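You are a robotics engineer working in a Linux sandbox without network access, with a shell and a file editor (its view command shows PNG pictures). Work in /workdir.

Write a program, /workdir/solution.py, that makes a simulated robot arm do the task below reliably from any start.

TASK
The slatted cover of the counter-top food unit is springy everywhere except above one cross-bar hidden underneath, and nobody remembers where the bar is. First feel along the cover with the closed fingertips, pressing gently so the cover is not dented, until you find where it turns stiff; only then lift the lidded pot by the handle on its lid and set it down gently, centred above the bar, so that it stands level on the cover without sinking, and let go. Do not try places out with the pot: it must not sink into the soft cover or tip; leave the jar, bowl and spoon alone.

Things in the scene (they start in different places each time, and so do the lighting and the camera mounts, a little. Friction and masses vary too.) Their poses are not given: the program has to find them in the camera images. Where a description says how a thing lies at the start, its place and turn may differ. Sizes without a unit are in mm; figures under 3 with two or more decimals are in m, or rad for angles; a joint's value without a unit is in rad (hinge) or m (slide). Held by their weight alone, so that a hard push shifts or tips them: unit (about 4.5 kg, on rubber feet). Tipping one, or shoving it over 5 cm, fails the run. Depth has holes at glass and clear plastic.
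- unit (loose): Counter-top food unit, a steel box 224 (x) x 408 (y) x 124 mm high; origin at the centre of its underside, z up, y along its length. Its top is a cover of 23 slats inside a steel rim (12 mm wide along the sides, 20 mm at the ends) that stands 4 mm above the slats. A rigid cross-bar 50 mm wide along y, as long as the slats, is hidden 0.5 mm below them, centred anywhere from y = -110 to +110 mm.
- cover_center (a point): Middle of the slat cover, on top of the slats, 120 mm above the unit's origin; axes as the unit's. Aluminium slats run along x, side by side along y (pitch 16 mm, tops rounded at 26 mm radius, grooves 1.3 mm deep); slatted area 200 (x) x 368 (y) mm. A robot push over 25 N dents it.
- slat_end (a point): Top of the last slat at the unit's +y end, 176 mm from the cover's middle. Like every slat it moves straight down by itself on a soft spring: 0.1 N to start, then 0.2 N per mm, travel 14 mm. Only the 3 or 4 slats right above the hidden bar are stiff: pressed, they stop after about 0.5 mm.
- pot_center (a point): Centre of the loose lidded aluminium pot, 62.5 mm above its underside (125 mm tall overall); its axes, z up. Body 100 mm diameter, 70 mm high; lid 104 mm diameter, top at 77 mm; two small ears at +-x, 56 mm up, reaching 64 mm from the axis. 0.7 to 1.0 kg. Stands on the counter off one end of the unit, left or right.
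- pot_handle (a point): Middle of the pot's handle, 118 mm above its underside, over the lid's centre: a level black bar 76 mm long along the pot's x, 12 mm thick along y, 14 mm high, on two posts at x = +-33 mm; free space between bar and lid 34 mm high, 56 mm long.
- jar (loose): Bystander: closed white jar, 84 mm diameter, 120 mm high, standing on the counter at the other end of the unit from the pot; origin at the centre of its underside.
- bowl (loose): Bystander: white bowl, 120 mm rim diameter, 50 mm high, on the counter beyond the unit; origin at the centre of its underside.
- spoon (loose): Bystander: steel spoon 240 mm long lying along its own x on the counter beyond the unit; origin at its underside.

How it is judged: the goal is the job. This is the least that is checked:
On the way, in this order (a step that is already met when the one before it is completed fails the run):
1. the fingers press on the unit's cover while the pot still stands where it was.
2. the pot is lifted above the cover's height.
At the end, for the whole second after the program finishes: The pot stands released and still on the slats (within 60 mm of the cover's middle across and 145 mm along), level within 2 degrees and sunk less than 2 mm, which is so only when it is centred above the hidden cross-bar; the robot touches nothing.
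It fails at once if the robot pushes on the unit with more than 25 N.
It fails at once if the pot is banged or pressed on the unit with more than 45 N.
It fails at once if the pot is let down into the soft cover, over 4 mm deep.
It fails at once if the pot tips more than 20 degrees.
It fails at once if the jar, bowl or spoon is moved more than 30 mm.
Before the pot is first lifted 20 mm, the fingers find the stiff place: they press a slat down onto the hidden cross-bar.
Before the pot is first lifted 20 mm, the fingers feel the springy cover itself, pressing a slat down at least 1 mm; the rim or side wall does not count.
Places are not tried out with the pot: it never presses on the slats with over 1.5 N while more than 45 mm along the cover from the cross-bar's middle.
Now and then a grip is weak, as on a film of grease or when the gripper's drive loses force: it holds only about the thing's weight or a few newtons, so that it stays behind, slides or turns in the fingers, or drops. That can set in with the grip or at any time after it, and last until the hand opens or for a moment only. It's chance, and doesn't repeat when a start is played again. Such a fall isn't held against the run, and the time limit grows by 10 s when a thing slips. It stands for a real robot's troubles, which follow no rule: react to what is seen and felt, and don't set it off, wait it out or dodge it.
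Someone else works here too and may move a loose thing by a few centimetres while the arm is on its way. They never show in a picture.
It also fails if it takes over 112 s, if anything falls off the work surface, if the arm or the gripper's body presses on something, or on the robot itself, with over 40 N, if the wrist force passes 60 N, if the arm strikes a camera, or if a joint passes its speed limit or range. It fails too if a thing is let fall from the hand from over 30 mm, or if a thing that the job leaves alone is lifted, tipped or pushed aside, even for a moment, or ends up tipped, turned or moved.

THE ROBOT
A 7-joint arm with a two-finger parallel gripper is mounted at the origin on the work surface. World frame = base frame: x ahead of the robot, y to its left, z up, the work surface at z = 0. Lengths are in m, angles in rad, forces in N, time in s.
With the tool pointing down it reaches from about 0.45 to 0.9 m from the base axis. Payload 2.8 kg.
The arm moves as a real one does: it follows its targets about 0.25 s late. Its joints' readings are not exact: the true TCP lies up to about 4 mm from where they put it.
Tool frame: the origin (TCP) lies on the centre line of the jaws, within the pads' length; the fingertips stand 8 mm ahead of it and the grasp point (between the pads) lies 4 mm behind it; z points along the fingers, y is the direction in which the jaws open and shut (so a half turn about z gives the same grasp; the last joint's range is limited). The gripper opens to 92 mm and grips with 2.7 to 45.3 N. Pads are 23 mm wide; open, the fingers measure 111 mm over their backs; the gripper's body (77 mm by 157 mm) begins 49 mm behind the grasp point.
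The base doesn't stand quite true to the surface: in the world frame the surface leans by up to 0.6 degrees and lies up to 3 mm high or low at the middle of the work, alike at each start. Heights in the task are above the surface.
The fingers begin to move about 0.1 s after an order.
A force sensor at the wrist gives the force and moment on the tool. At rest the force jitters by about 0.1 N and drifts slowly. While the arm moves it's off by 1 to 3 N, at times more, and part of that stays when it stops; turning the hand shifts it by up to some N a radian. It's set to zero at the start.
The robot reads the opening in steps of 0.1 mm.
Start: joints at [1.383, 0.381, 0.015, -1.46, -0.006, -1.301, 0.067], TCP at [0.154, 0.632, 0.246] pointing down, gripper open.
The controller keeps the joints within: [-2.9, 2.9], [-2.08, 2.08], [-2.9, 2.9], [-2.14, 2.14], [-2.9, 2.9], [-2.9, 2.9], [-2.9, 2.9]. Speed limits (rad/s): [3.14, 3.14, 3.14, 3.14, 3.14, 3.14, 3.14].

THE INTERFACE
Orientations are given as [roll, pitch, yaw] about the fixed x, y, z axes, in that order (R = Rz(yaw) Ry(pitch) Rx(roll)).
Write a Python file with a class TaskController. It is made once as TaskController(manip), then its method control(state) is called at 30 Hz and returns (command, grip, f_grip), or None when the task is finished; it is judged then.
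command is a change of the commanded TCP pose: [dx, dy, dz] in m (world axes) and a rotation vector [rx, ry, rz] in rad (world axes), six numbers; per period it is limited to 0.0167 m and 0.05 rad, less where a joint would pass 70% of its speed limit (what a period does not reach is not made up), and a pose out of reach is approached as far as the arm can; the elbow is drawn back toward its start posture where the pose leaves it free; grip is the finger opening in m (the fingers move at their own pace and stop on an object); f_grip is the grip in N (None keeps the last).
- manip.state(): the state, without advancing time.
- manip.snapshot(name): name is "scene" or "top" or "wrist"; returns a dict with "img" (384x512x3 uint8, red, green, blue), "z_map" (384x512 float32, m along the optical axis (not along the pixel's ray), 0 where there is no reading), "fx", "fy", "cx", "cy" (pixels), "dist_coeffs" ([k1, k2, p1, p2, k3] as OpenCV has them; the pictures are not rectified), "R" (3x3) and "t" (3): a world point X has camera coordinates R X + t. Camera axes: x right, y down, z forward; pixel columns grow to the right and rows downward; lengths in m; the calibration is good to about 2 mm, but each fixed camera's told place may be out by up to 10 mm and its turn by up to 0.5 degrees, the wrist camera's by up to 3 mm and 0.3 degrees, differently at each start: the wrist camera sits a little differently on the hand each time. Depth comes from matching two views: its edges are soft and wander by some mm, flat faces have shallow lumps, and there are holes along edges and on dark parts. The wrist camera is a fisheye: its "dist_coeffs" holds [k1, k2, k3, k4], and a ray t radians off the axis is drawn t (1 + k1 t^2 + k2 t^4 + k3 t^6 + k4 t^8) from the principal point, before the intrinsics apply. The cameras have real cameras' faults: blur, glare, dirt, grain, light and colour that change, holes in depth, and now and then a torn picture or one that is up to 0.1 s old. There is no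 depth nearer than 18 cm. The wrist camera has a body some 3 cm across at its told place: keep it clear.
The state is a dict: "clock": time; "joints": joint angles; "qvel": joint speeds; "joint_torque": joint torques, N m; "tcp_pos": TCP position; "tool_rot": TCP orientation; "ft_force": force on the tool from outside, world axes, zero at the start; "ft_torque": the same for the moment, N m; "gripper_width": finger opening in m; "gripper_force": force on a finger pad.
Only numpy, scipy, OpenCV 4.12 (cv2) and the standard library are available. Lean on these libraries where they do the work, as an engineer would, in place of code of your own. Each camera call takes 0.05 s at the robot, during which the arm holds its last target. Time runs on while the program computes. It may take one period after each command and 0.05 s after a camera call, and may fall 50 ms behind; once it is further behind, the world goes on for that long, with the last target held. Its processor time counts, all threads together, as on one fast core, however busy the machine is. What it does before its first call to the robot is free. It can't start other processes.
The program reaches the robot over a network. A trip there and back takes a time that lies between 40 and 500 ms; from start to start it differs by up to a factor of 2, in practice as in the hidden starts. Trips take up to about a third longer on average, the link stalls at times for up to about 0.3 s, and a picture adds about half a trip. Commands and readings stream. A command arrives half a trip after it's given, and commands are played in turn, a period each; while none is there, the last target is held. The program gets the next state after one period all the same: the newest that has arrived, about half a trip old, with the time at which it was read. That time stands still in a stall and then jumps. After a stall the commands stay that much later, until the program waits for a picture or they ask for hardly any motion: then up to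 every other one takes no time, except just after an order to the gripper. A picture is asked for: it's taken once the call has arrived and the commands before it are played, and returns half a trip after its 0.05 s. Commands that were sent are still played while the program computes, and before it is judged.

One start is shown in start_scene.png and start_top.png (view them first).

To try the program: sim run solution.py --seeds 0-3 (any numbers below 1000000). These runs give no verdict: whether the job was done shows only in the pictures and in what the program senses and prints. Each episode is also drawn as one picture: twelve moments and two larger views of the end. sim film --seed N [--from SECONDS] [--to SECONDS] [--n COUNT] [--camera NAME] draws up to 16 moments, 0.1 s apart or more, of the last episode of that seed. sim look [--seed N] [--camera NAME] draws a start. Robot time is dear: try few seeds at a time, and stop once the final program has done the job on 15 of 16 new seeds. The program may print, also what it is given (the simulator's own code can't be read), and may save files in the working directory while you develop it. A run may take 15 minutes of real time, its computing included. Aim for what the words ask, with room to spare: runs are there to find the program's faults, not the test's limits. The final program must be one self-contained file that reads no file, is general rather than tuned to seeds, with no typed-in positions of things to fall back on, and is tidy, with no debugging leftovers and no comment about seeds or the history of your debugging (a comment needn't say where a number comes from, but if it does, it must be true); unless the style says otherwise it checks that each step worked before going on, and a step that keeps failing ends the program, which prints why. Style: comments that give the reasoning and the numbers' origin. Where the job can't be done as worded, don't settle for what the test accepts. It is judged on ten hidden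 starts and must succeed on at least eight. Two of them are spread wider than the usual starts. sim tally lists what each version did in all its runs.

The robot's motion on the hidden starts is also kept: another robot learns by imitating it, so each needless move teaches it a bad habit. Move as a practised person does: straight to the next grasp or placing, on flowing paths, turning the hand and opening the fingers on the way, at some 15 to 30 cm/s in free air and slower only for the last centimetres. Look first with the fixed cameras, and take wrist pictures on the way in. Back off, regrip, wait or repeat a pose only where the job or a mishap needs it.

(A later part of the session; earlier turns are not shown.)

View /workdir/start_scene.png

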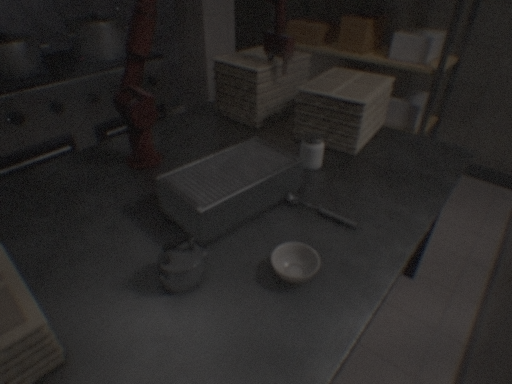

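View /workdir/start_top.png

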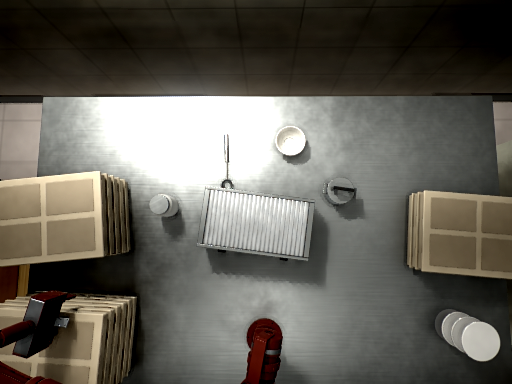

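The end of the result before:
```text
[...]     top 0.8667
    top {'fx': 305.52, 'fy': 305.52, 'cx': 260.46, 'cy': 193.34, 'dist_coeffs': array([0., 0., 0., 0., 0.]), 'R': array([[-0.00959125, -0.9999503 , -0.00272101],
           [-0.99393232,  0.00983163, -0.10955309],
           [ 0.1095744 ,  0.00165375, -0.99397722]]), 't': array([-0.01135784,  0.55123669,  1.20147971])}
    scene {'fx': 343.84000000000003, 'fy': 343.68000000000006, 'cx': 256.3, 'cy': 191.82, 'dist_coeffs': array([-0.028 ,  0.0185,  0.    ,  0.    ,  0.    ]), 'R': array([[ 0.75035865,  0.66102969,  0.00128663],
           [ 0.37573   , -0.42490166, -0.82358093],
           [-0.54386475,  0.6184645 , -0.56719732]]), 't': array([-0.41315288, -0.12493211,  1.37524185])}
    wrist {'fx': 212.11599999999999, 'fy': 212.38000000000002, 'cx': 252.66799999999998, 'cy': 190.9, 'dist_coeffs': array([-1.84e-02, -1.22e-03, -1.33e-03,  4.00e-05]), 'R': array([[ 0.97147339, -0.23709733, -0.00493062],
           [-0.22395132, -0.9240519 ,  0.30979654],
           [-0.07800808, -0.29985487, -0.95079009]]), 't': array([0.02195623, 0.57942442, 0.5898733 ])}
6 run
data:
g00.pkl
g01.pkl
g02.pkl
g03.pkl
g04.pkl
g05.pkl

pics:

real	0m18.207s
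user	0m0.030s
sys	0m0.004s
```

```bash
cd /workdir; ls -R pics | head; python3 -c "import matplotlib; print(matplotlib.__version__)"; cat > dev/view.py <<'E'
import pickle,cv2,numpy as np,glob
rows=[]
def cloud(s):
    z=s['z_map']; v,u=np.mgrid[:384,:512]
    p=np.stack([u,v],-1).reshape(-1,1,2).astype(np.float64)
    K=np.array([[s['fx'],0,s['cx']],[0,s['fy'],s['cy']],[0,0,1]])
    n=(cv2.fisheye.undistortPoints(p,K,s['dist_coeffs']) if len(s['dist_coeffs'])==4 else cv2.undistortPoints(p,K,s['dist_coeffs'])).reshape(384,512,2)
    X=np.dstack([n*z[...,None],z])
    return (X-s['t'])@s['R']
if __name__=='__main__':
  for f in sorted(glob.glob('data/g*.pkl')):
    d=pickle.load(open(f,'rb')); r=[]
    for n in ('top','scene'):
        s=d[n]; W=cloud(s)
        h=cv2.applyColorMap(np.clip((W[...,2]+.02)/.18*255,0,255).astype(np.uint8),cv2.COLORMAP_TURBO); h[s['z_map']==0]=0
        r+=[s['img'][...,::-1],h]
    rows.append(np.hstack(r))
  cv2.imwrite('dev/a.png',np.vstack(rows[:3])); cv2.imwrite('dev/b.png',np.vstack(rows[3:6]))
  cv2.imwrite('dev/c.png',d['wrist']['img'][...,::-1])
E
python3 dev/view.py
```

View /workdir/dev/a.png

View /workdir/dev/b.png

View /workdir/dev/c.png

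```text
pics:
Traceback (most recent call last):
  File "<string>", line 1, in <module>
    import matplotlib; print(matplotlib.__version__)
    ^^^^^^^^^^^^^^^^^
ModuleNotFoundError: No module named 'matplotlib'
```

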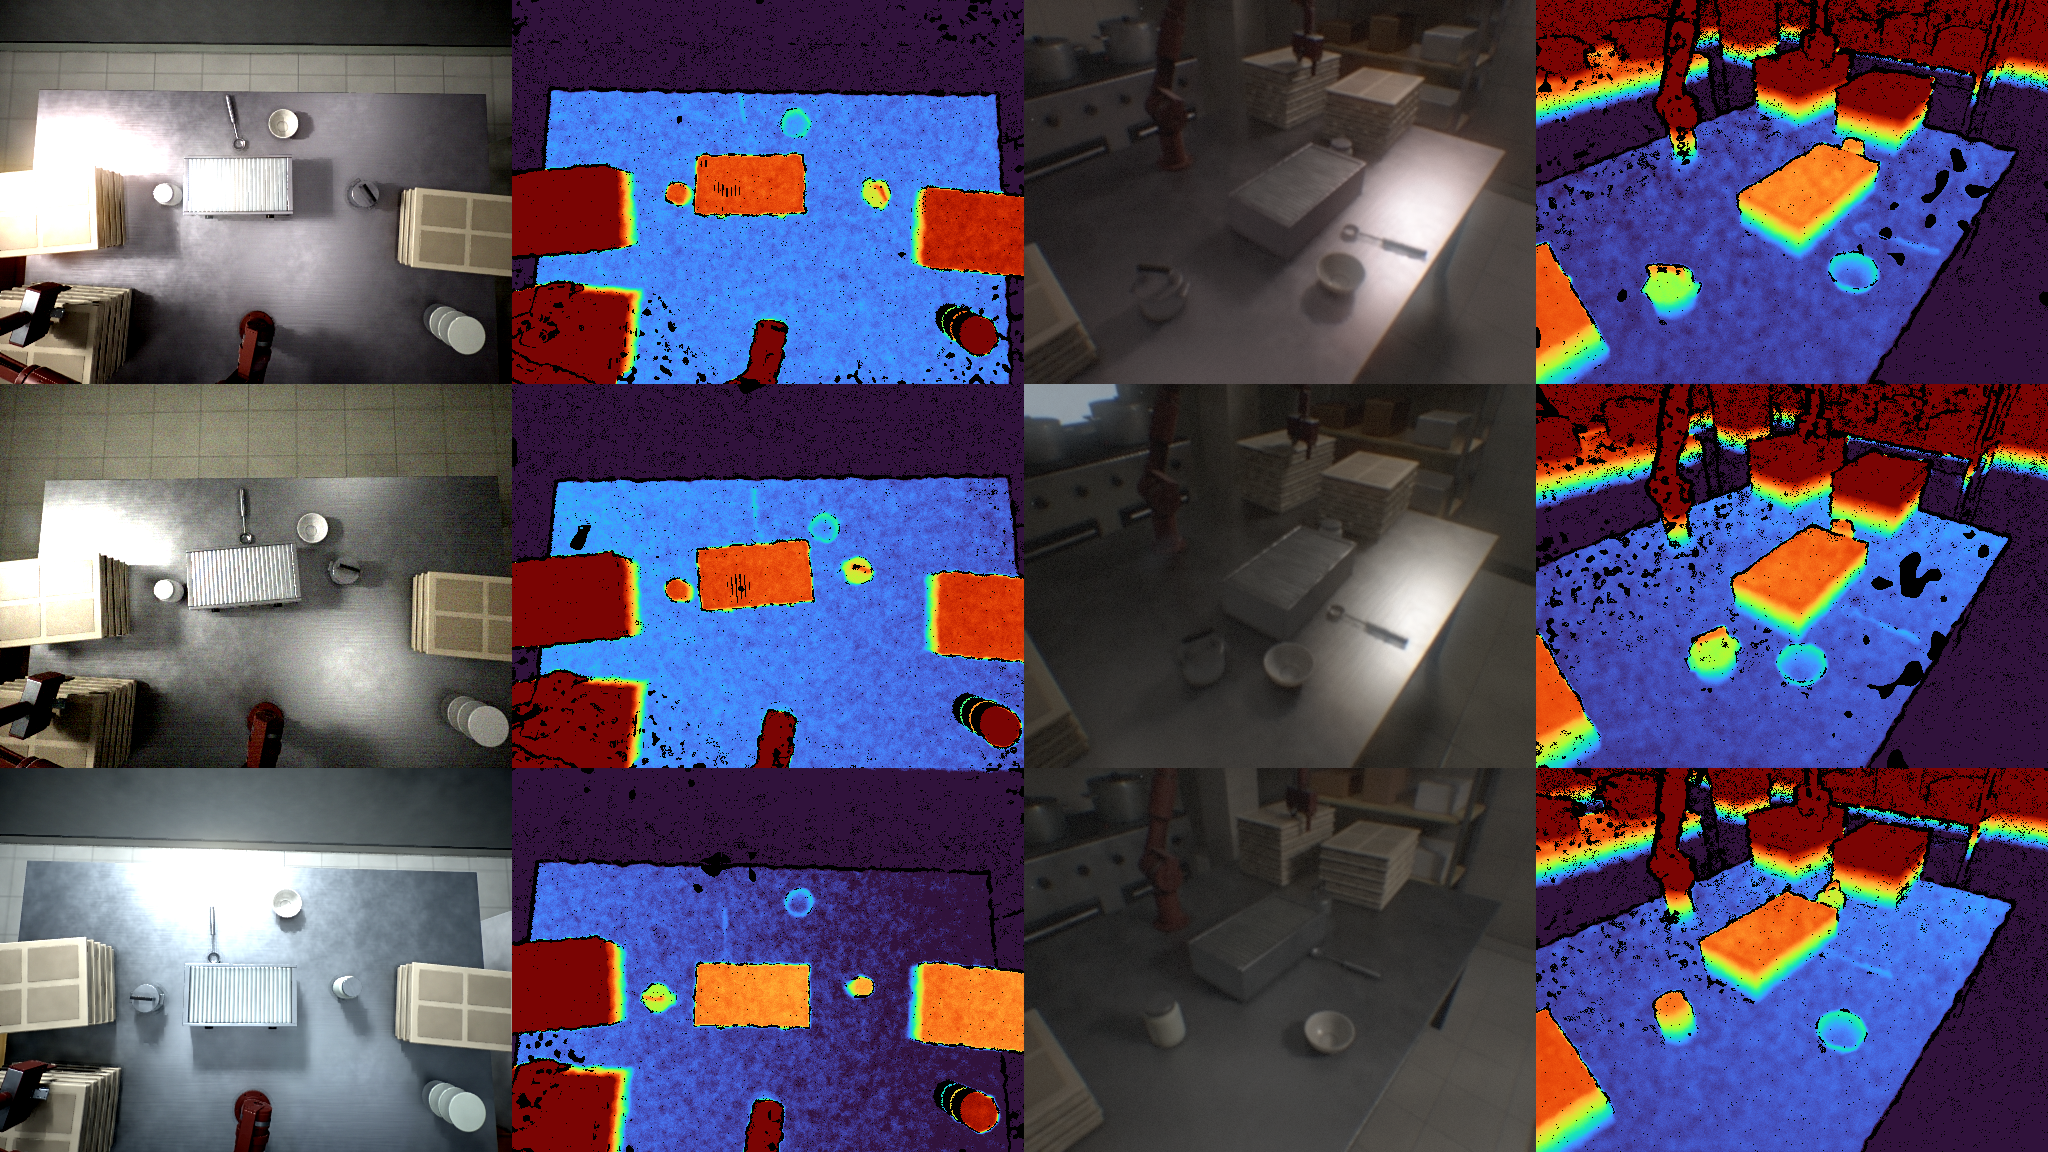

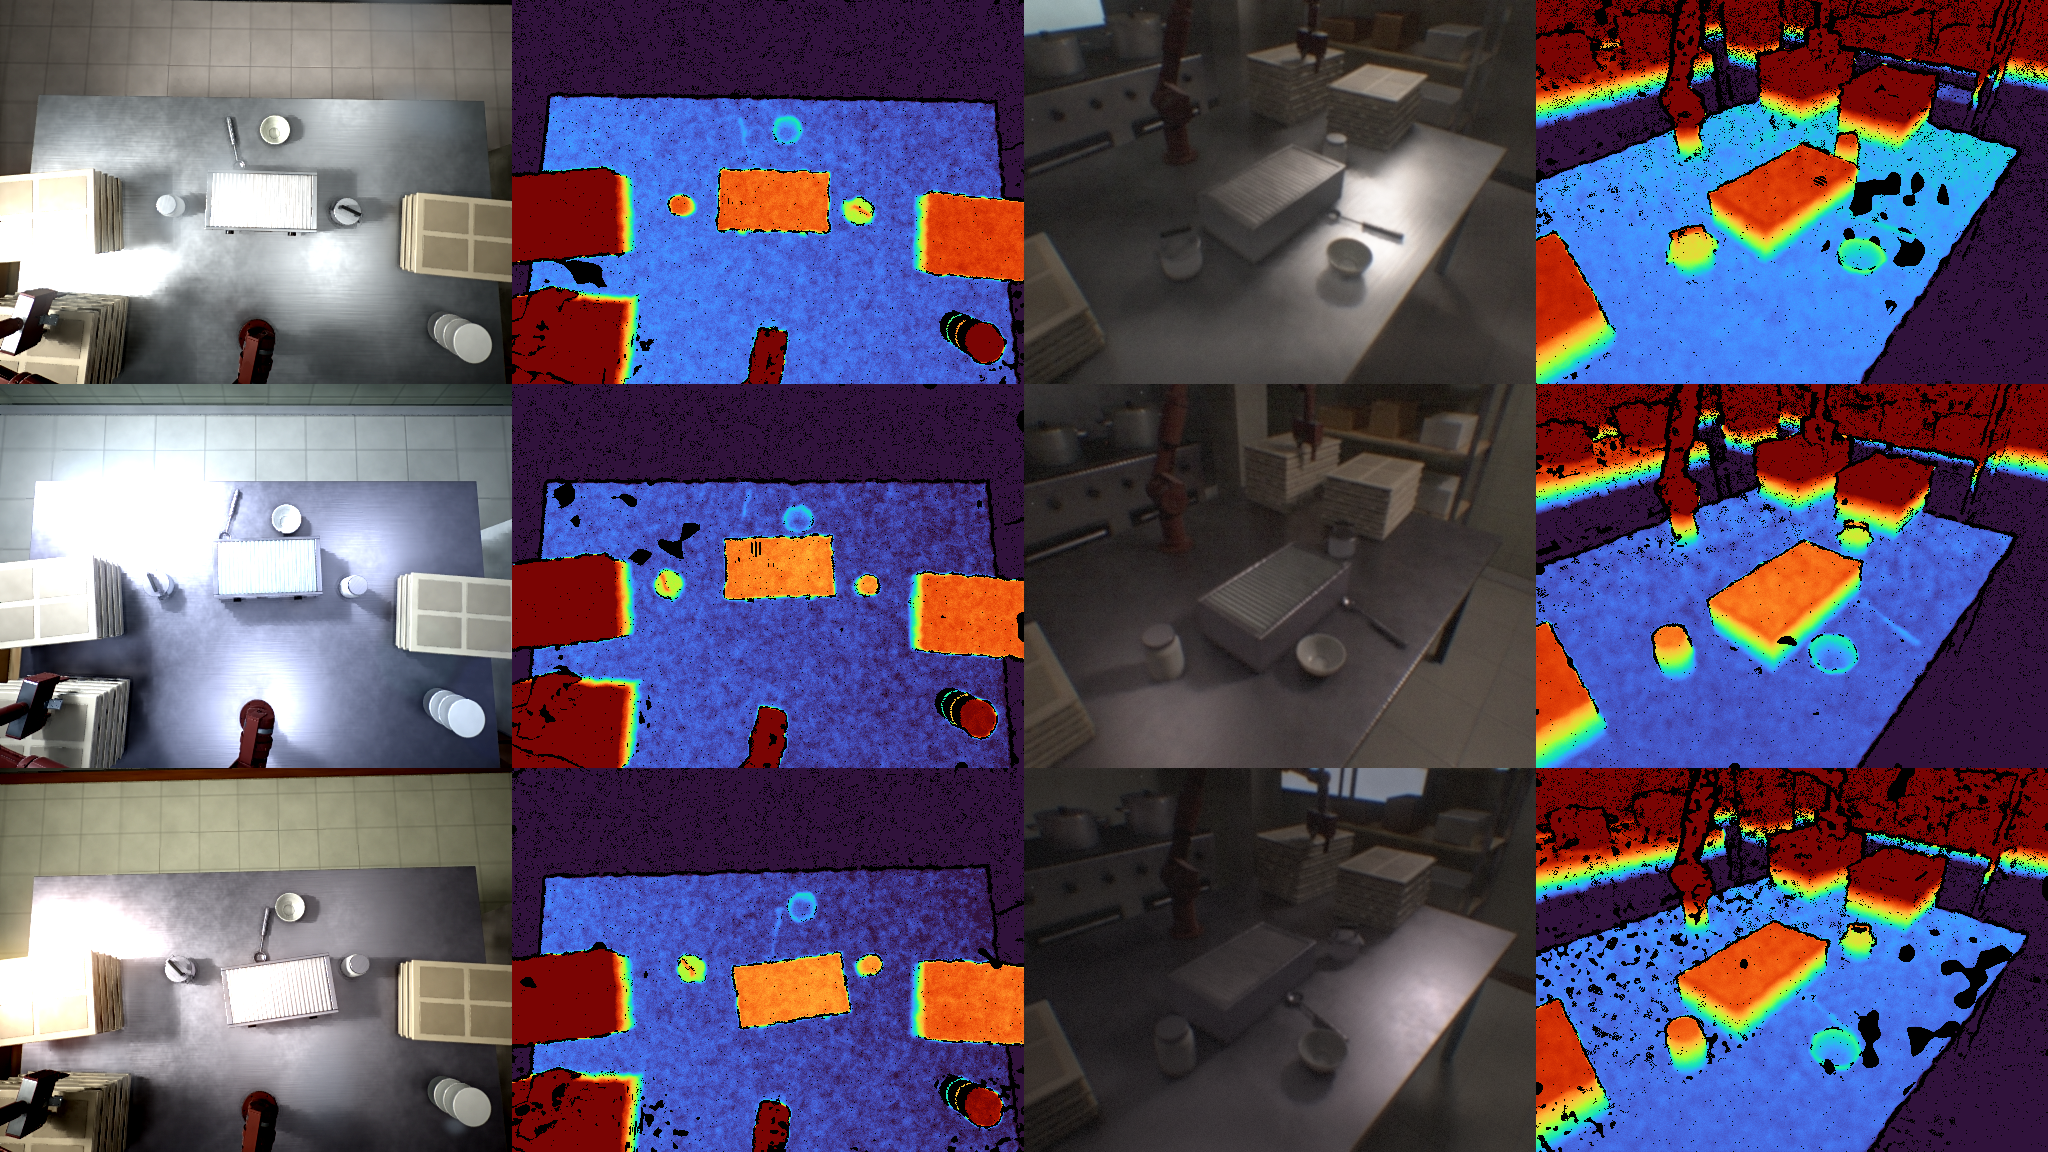

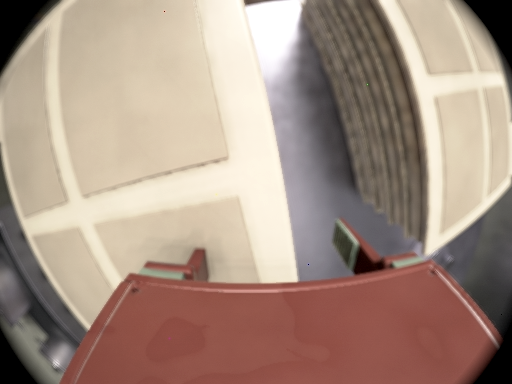

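```bash
cd /workdir; cat > dev/m1.py <<'E'
import pickle,cv2,numpy as np,glob,sys
sys.path.insert(0,'dev')
from view import cloud
from scipy.spatial.transform import Rotation as Ro
np.set_printoptions(precision=4,suppress=True)
for f in sorted(glob.glob('data/g*.pkl')):
    d=pickle.load(open(f,'rb')); s=d['top']; W=cloud(s); ok=s['z_map']>0
    m=ok&(abs(W[...,2])<.03)&(W[...,0]>.15)&(W[...,0]<.85)&(abs(W[...,1])<.5)
    P=W[m]
    for it in range(4):
        A=np.c_[P[:,:2],np.ones(len(P))]; c=np.linalg.lstsq(A,P[:,2],rcond=None)[0]; r=P[:,2]-A@c; P=P[abs(r)<2.5*r.std()]
    print(f,'plane',c,r.std(), 'cam', -s['R'].T@s['t'])
    h=W[...,2]-(W[...,0]*c[0]+W[...,1]*c[1]+c[2])
    n,l,st,ce=cv2.connectedComponentsWithStats((ok&(h>.06)).astype(np.uint8))
    for i in range(1,n):
        if st[i,4]>150:
            Q=W[l==i]; rc=cv2.minAreaRect(Q[:,:2].astype(np.float32))
            print('   ',st[i,4],np.array(rc[0]),np.array(rc[1]),round(rc[2],1),np.percentile(h[l==i],[10,50,90,99]))
s=d['wrist']; st=d['state']; R=Ro.from_euler('xyz',st['tool_rot']).as_matrix()
print('cam in tool',R.T@(-s['R'].T@s['t']-st['tcp_pos'])); print(R.T@s['R'].T); print(R)
W=cloud(s); ok=s['z_map']>0; print(np.percentile(W[ok][:,2],[10,50,90,99]), ok.mean())
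h=cv2.applyColorMap(np.clip((W[...,2]+.02)/.3*255,0,255).astype(np.uint8),cv2.COLORMAP_TURBO); h[~ok]=0
cv2.imwrite('dev/c.png',np.hstack([s['img'][...,::-1],h]))
E
python3 dev/m1.py
```

View /workdir/dev/c.png

```text
data/g00.pkl plane [-0.0013  0.0018  0.0098] 0.0036347248538618833 cam [ 0.44   -0.0304  1.2614]
    6170 [0.5631 0.0727] [0.241  0.4239] 1.3 [0.1144 0.1196 0.124  0.1279]
    9607 [0.4657 0.7009] [0.3281 0.3391] 5.0 [0.1545 0.225  0.2292 0.2324]
    546 [ 0.5387 -0.4194] [0.1041 0.1019] 78.5 [0.067  0.0763 0.1092 0.1219]
    413 [0.5288 0.3496] [0.0901 0.0816] 29.4 [0.0798 0.1152 0.1217 0.1254]
    8316 [ 0.402  -0.7525] [0.3751 0.31  ] 85.1 [0.1277 0.1356 0.1399 0.1432]
    10439 [0.1053 0.6259] [0.4849 0.3397] 49.4 [0.143  0.2711 0.5503 0.6074]
    1090 [ 0.0379 -0.7524] [0.194  0.1235] 68.1 [0.1637 0.1694 0.1727 0.1756]
    1588 [-0.001  -0.0004] [0.1123 0.1927] 77.9 [0.2296 0.2596 0.2774 0.2873]
data/g01.pkl plane [0.0007 0.0109 0.0079] 0.003526201277464544 cam [ 0.4115 -0.0269  1.2294]
    6624 [0.5566 0.0885] [0.2448 0.4349] 5.6 [0.1142 0.1193 0.1234 0.1265]
    10182 [0.4699 0.7818] [0.3354 0.4807] 5.9 [0.1598 0.225  0.2289 0.2319]
    510 [ 0.5756 -0.3034] [0.0954 0.0974] 19.7 [0.0679 0.0777 0.1039 0.1192]
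    7595 [ 0.4037 -0.7256] [0.3313 0.3169] 87.7 [0.1216 0.1356 0.1398 0.1429]
    450 [0.5    0.3741] [0.0999 0.0793] 41.7 [0.082  0.1164 0.1238 0.1267]
    9326 [0.0744 0.599 ] [0.3306 0.2839] 60.3 [0.1369 0.2704 0.3944 0.5922]
    427 [0.1582 0.8158] [0.1856 0.0432] 87.8 [0.1813 0.266  0.2741 0.2958]
    1260 [ 0.0502 -0.7481] [0.1638 0.1654] 29.9 [0.1604 0.1684 0.1718 0.1744]
    1400 [ 0.0059 -0.0064] [0.1227 0.1805] 75.6 [0.2221 0.2589 0.2753 0.2793]
data/g02.pkl plane [-0.0004  0.0161 -0.0092] 0.0035881393352603396 cam [0.4102 0.0038 1.2239]
    9285 [0.4595 0.7062] [0.315  0.3079] 6.6 [0.1467 0.2262 0.2302 0.2331]
    6908 [0.4229 0.063 ] [0.2435 0.4336] 0.7 [0.1155 0.1204 0.1246 0.128 ]
    8555 [ 0.4012 -0.7479] [0.3874 0.3115] 85.3 [0.128  0.1364 0.1406 0.1439]
    367 [ 0.4668 -0.3454] [0.0881 0.0733] 89.3 [0.0803 0.1159 0.1225 0.1253]
    597 [0.4089 0.4194] [0.0996 0.0967] 45.5 [0.0684 0.077  0.1034 0.1194]
    8684 [0.0558 0.6089] [0.2335 0.3345] 79.0 [0.13   0.2708 0.3796 0.4056]
    1146 [ 0.0248 -0.7541] [0.2216 0.1312] 66.4 [0.1616 0.1699 0.174  0.1765]
    1343 [0.0161 0.005 ] [0.108  0.1372] 81.4 [0.2261 0.2617 0.2761 0.2804]
data/g03.pkl plane [-0.0037  0.0081  0.0045] 0.0036748398184780887 cam [ 0.4158 -0.0186  1.245 ]
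    9671 [0.4642 0.7501] [0.3113 0.4159] 4.9 [0.1553 0.2259 0.2299 0.2326]
    6402 [ 0.5244 -0.0094] [0.4296 0.2416] 88.8 [0.1149 0.1198 0.1241 0.1273]
    8223 [ 0.4012 -0.7434] [0.3598 0.3103] 85.4 [0.1257 0.1352 0.1395 0.1429]
    393 [0.5071 0.3425] [0.0905 0.0764] 85.5 [0.0805 0.1153 0.1223 0.1249]
    548 [ 0.4924 -0.3375] [0.0966 0.1068] 0.8 [0.0672 0.0772 0.1047 0.1185]
    9900 [0.1136 0.6638] [0.4915 0.2782] 59.5 [0.1319 0.271  0.3954 0.5933]
    1154 [ 0.0219 -0.7478] [0.2111 0.126 ] 41.4 [0.164  0.169  0.1727 0.1753]
    1436 [ 0.0106 -0.0081] [0.1226 0.1553] 72.9 [0.2213 0.2583 0.2763 0.281 ]
data/g04.pkl plane [-0.0007  0.0078 -0.0054] 0.0036996113946940173 cam [ 0.4161 -0.0188  1.2546]
    6192 [ 0.5902 -0.0415] [0.2477 0.4331] 1.3 [0.1141 0.1201 0.1247 0.1282]
    9521 [0.4731 0.7256] [0.3403 0.3741] 7.4 [0.1601 0.226  0.2301 0.2332]
    538 [0.5271 0.3948] [0.0982 0.097 ] 54.0 [0.0695 0.0795 0.109  0.1231]
    8241 [ 0.398 -0.752] [0.3859 0.3028] 85.1 [0.1269 0.1355 0.1398 0.1431]
    350 [ 0.5146 -0.3811] [0.0762 0.0747] 81.7 [0.083  0.1174 0.1235 0.1272]
    9956 [0.0994 0.6573] [0.4728 0.2919] 57.7 [0.1392 0.272  0.4274 0.5984]
    1064 [ 0.0366 -0.7406] [0.1827 0.1312] 50.5 [0.1622 0.1691 0.1733 0.1771]
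    1590 [ 0.003  -0.0041] [0.1194 0.1697] 72.1 [0.222  0.259  0.2764 0.2825]
data/g05.pkl plane [-0.0018  0.0101 -0.0055] 0.0036989333833145734 cam [ 0.4277 -0.0262  1.2457]
    9510 [0.4653 0.7214] [0.3425 0.3576] 4.3 [0.1481 0.2253 0.2293 0.2324]
    6437 [ 0.454  -0.0823] [0.2385 0.4222] 6.6 [0.1146 0.1197 0.1244 0.1282]
    531 [0.5502 0.3038] [0.1015 0.1012] 82.6 [0.0686 0.0782 0.1068 0.1193]
    388 [ 0.5403 -0.3845] [0.0778 0.0851] 51.2 [0.0791 0.1159 0.1235 0.1264]
    8267 [ 0.3959 -0.7473] [0.3784 0.3121] 83.6 [0.1271 0.1355 0.14   0.1436]
    8304 [0.1161 0.687 ] [0.4923 0.2785] 66.3 [0.1281 0.2703 0.39   0.4358]
    1118 [ 0.0238 -0.7429] [0.203  0.1261] 67.6 [0.1636 0.1689 0.1729 0.1765]
    1121 [0.0076 0.0006] [0.1072 0.1495] 74.8 [0.2184 0.2589 0.2738 0.2802]
cam in tool [ 0.0832 -0.0187 -0.135 ]
[[ 0.     -0.9501 -0.312 ]
 [ 1.      0.0004 -0.0011]
 [ 0.0011 -0.312   0.9501]]
[[ 0.2371  0.9715 -0.0031]
 [ 0.9715 -0.2371  0.0031]
 [ 0.0023 -0.0038 -1.    ]]
[0.0002 0.0084 0.1842 0.3467] 0.22170511881510416
```

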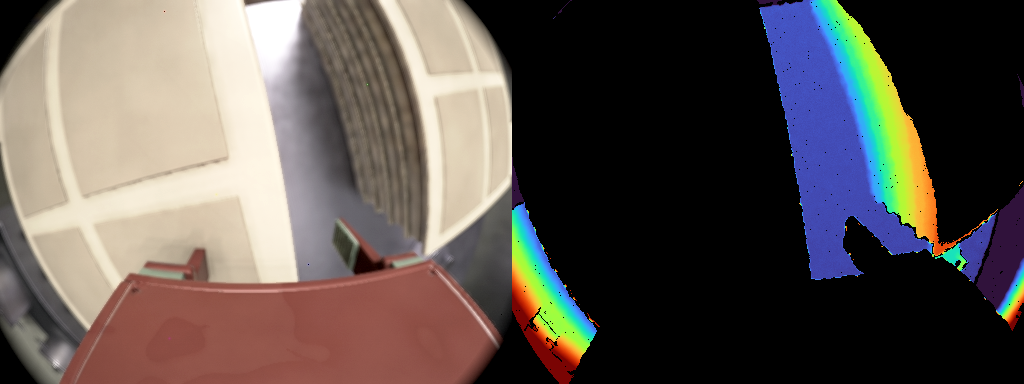

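```bash
cd /workdir; cat > dev/exp1.py <<'E'
import numpy as np, pickle, glob, cv2
from scipy.spatial.transform import Rotation as Ro
def cloud(s):
    z=s['z_map']; v,u=np.mgrid[:384,:512]
    X=np.dstack([(u-s['cx'])/s['fx']*z,(v-s['cy'])/s['fy']*z,z])
    return (X-s['t'])@s['R']
def down(y): return Ro.from_euler('xyz',[np.pi,0,y])
class TaskController:
    def __init__(s, m):
        s.m=m; s.st=m.state(); s.p=s.st['tcp_pos'].copy(); s.R=Ro.from_euler('xyz',s.st['tool_rot']); s.g=0.; s.f=20
        s.log=[]; s.snaps=[]; s.tag=''; s.gen=s.run()
    def snap(s,n):
        d=s.m.snapshot(n); s.snaps.append((n,s.tag,len(s.log),d)); return d
    def control(s,st):
        s.st=st
        try: p,R=next(s.gen)
        except StopIteration:
            k=len(glob.glob('/workdir/data/e*.pkl')); pickle.dump((s.log,s.snaps),open('/workdir/data/e%02d.pkl'%k,'wb')); return None
        c=np.r_[p-s.p,(R*s.R.inv()).as_rotvec()]; s.p=p.copy(); s.R=R
        s.log.append(dict(st,cmd=s.p.copy(),tag=s.tag,g=s.g))
        return c,s.g,s.f
    def wait(s,T):
        for i in range(int(T*30)): yield s.p,s.R
    def move(s,p,T,R=None):
        p=np.array(p,float);p0=s.p.copy();R0=s.R; r=((R or R0)*R0.inv()).as_rotvec(); n=int(T*30)
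        for i in range(1,n+1):
            u=i/n;u=u**3*(10-15*u+6*u*u); yield p0+(p-p0)*u,Ro.from_rotvec(r*u)*R0
    def run(s):
        t=s.snap('top'); W=cloud(t); ok=t['z_map']>0
        P=W[ok&(abs(W[...,2])<.03)&(W[...,0]>.15)&(W[...,0]<.85)&(abs(W[...,1])<.5)]
        c=np.linalg.lstsq(np.c_[P[:,:2],np.ones(len(P))],P[:,2],rcond=None)[0]
        h=W[...,2]-(W[...,0]*c[0]+W[...,1]*c[1]+c[2])
        n,l,st,ce=cv2.connectedComponentsWithStats((ok&(h>.06)).astype(np.uint8))
        for i in range(1,n):
            if st[i,4]<200: continue
            Q=W[l==i][:,:2]; m=Q.mean(0); hh=np.median(h[l==i])
            if abs(m[1])<.2 and m[0]>.3 and st[i,4]>4000:
                U=m; e=np.linalg.eigh(np.cov(Q.T))[1][:,1]; ey=e*np.sign(e[1])
            if abs(hh-.078)<.01 and st[i,4]<900:
                pot=m; H=W[(l==i)&(h>.1)][:,:2]; e=np.linalg.eigh(np.cov(H.T))[1][:,1]; py=np.arctan(e[1]/e[0])
        yaw=np.arctan2(-ey[0],ey[1]); print(U,yaw,pot,py)
        s.tag='go'
        yield from s.move(s.p+[0,0,.07],.8)
        yield from s.move([*(U+ey*.104),.25],3.5,down(yaw))
        yield from s.wait(1); s.snap('wrist')
        yield from s.move([*(U+ey*.104),.19],.7)
        yield from s.wait(1); s.snap('wrist')
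        for k,y in enumerate([.104,.04,-.024,-.088]):
            s.tag='mv%d'%k
            yield from s.move([*(U+ey*y),.138],1)
            yield from s.wait(1)
            if k==0: s.snap('wrist')
            f0=s.st['ft_force'][2]; s.tag='dn%d'%k
            while s.p[2]>.120 and s.st['ft_force'][2]-f0<3.5:
                yield s.p-[0,0,.003/30],s.R
            s.tag='hold%d'%k
            yield from s.wait(1)
            if k==0: s.snap('wrist')
            s.tag='up%d'%k
            yield from s.move([*s.p[:2],.138],.5)
            yield from s.wait(.5)
        s.tag='topot'; s.g=.05
        yield from s.move([*s.p[:2],.2],.7)
        s.snap('top')
        yield from s.move([*pot,.24],2,down(py))
        for z in (.24,.2,.16):
            yield from s.move([*pot,z],.6)
            yield from s.wait(.8); s.snap('wrist')
        s.snap('top'); s.snap('scene')
E
time sim run dev/exp1.py --seeds 2; ls pics run* data
```

```text
seed 2: ran (54.47 s)
  peaks (forces smoothed over 0.04 s; joint_speed as a share of its limit): {'wrist_N': 13.09, 'joint_speed': 0.48}; upsets: ['pot was moved 19 mm at 49.7 s']
  printed:
    [0.55200517 0.08162096] 0.08081358645620706 [ 0.57241993 -0.29903349] 1.261433601083302
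seed 2 drawn, picture: /workdir/pics/film_7_2.png
1 run
data:
e00.pkl
g00.pkl
g01.pkl
g02.pkl
g03.pkl
g04.pkl
g05.pkl

pics:
film_7_2.png

real	1m24.365s
user	0m0.029s
sys	0m0.025s
ls: cannot access 'run*': No such file or directory
```

View /workdir/pics/film_7_2.png

```bash
cd /workdir; cat > dev/plot.py <<'E'
import numpy as np,cv2
def plot(panels,fn,W=1800,H=230):
    out=[]
    for title,x,ys in panels:
        im=np.full((H,W,3),255,np.uint8); x=np.array(x); lo=min(np.min(y) for y in ys); hi=max(np.max(y) for y in ys)+1e-9
        for v in np.linspace(lo,hi,6):
            yy=int(H-15-(v-lo)/(hi-lo)*(H-30)); cv2.line(im,(60,yy),(W,yy),(225,225,225)); cv2.putText(im,'%.2f'%v,(0,yy+4),0,.4,(0,0,0))
        for v in np.arange(np.ceil(x.min()),x.max(),1 if np.ptp(x)<70 else 2):
            xx=int(60+(v-x.min())/np.ptp(x)*(W-70)); cv2.line(im,(xx,0),(xx,H),(225,225,225)); cv2.putText(im,'%d'%v,(xx,H-2),0,.35,(0,0,0))
        for y,c in zip(ys,[(0,0,220),(0,150,0),(220,0,0),(0,0,0)]):
            p=np.c_[60+(x-x.min())/np.ptp(x)*(W-70),H-15-(np.array(y)-lo)/(hi-lo)*(H-30)].astype(np.int32); cv2.polylines(im,[p],False,c,1,cv2.LINE_AA)
        cv2.putText(im,title,(70,14),0,.5,(0,0,0)); out.append(im)
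    cv2.imwrite(fn,np.vstack(out))
E
cat > dev/a1.py <<'E'
import pickle,sys,numpy as np,cv2
sys.path.insert(0,'dev')
from plot import plot
from view import cloud
L,S=pickle.load(open(sys.argv[1],'rb'))
g=lambda k:np.array([l[k] for l in L])
t=g('clock');p=g('tcp_pos');c=g('cmd');F=g('ft_force');T=g('ft_torque')
plot([('z',t,[np.minimum(p[:,2],.15)*1e3,np.minimum(c[:,2],.15)*1e3]),('err',t,list(np.clip((p-c).T*1e3,-3,3))),('F',t,list(F.T)),('Fz',t,[np.clip(F[:,2],-3,4)]),('T',t,list(T.T)),('w',t,[g('gripper_width')*1e3])],'dev/a.png')
ims=[]
for n,tag,i,s in S:
    if n!='wrist':continue
    W=cloud(s);h=cv2.applyColorMap(np.clip((W[...,2]-.06)/.08*255,0,255).astype(np.uint8),cv2.COLORMAP_TURBO); h[s['z_map']==0]=0
    ims.append(np.hstack([s['img'][...,::-1],h]))
if len(ims)%2: ims.append(ims[0]*0)
cv2.imwrite('dev/b.png',np.vstack([np.hstack(ims[i:i+2]) for i in range(0,len(ims),2)]))
E
python3 dev/a1.py data/e00.pkl
```

View /workdir/dev/a.png

View /workdir/dev/b.png

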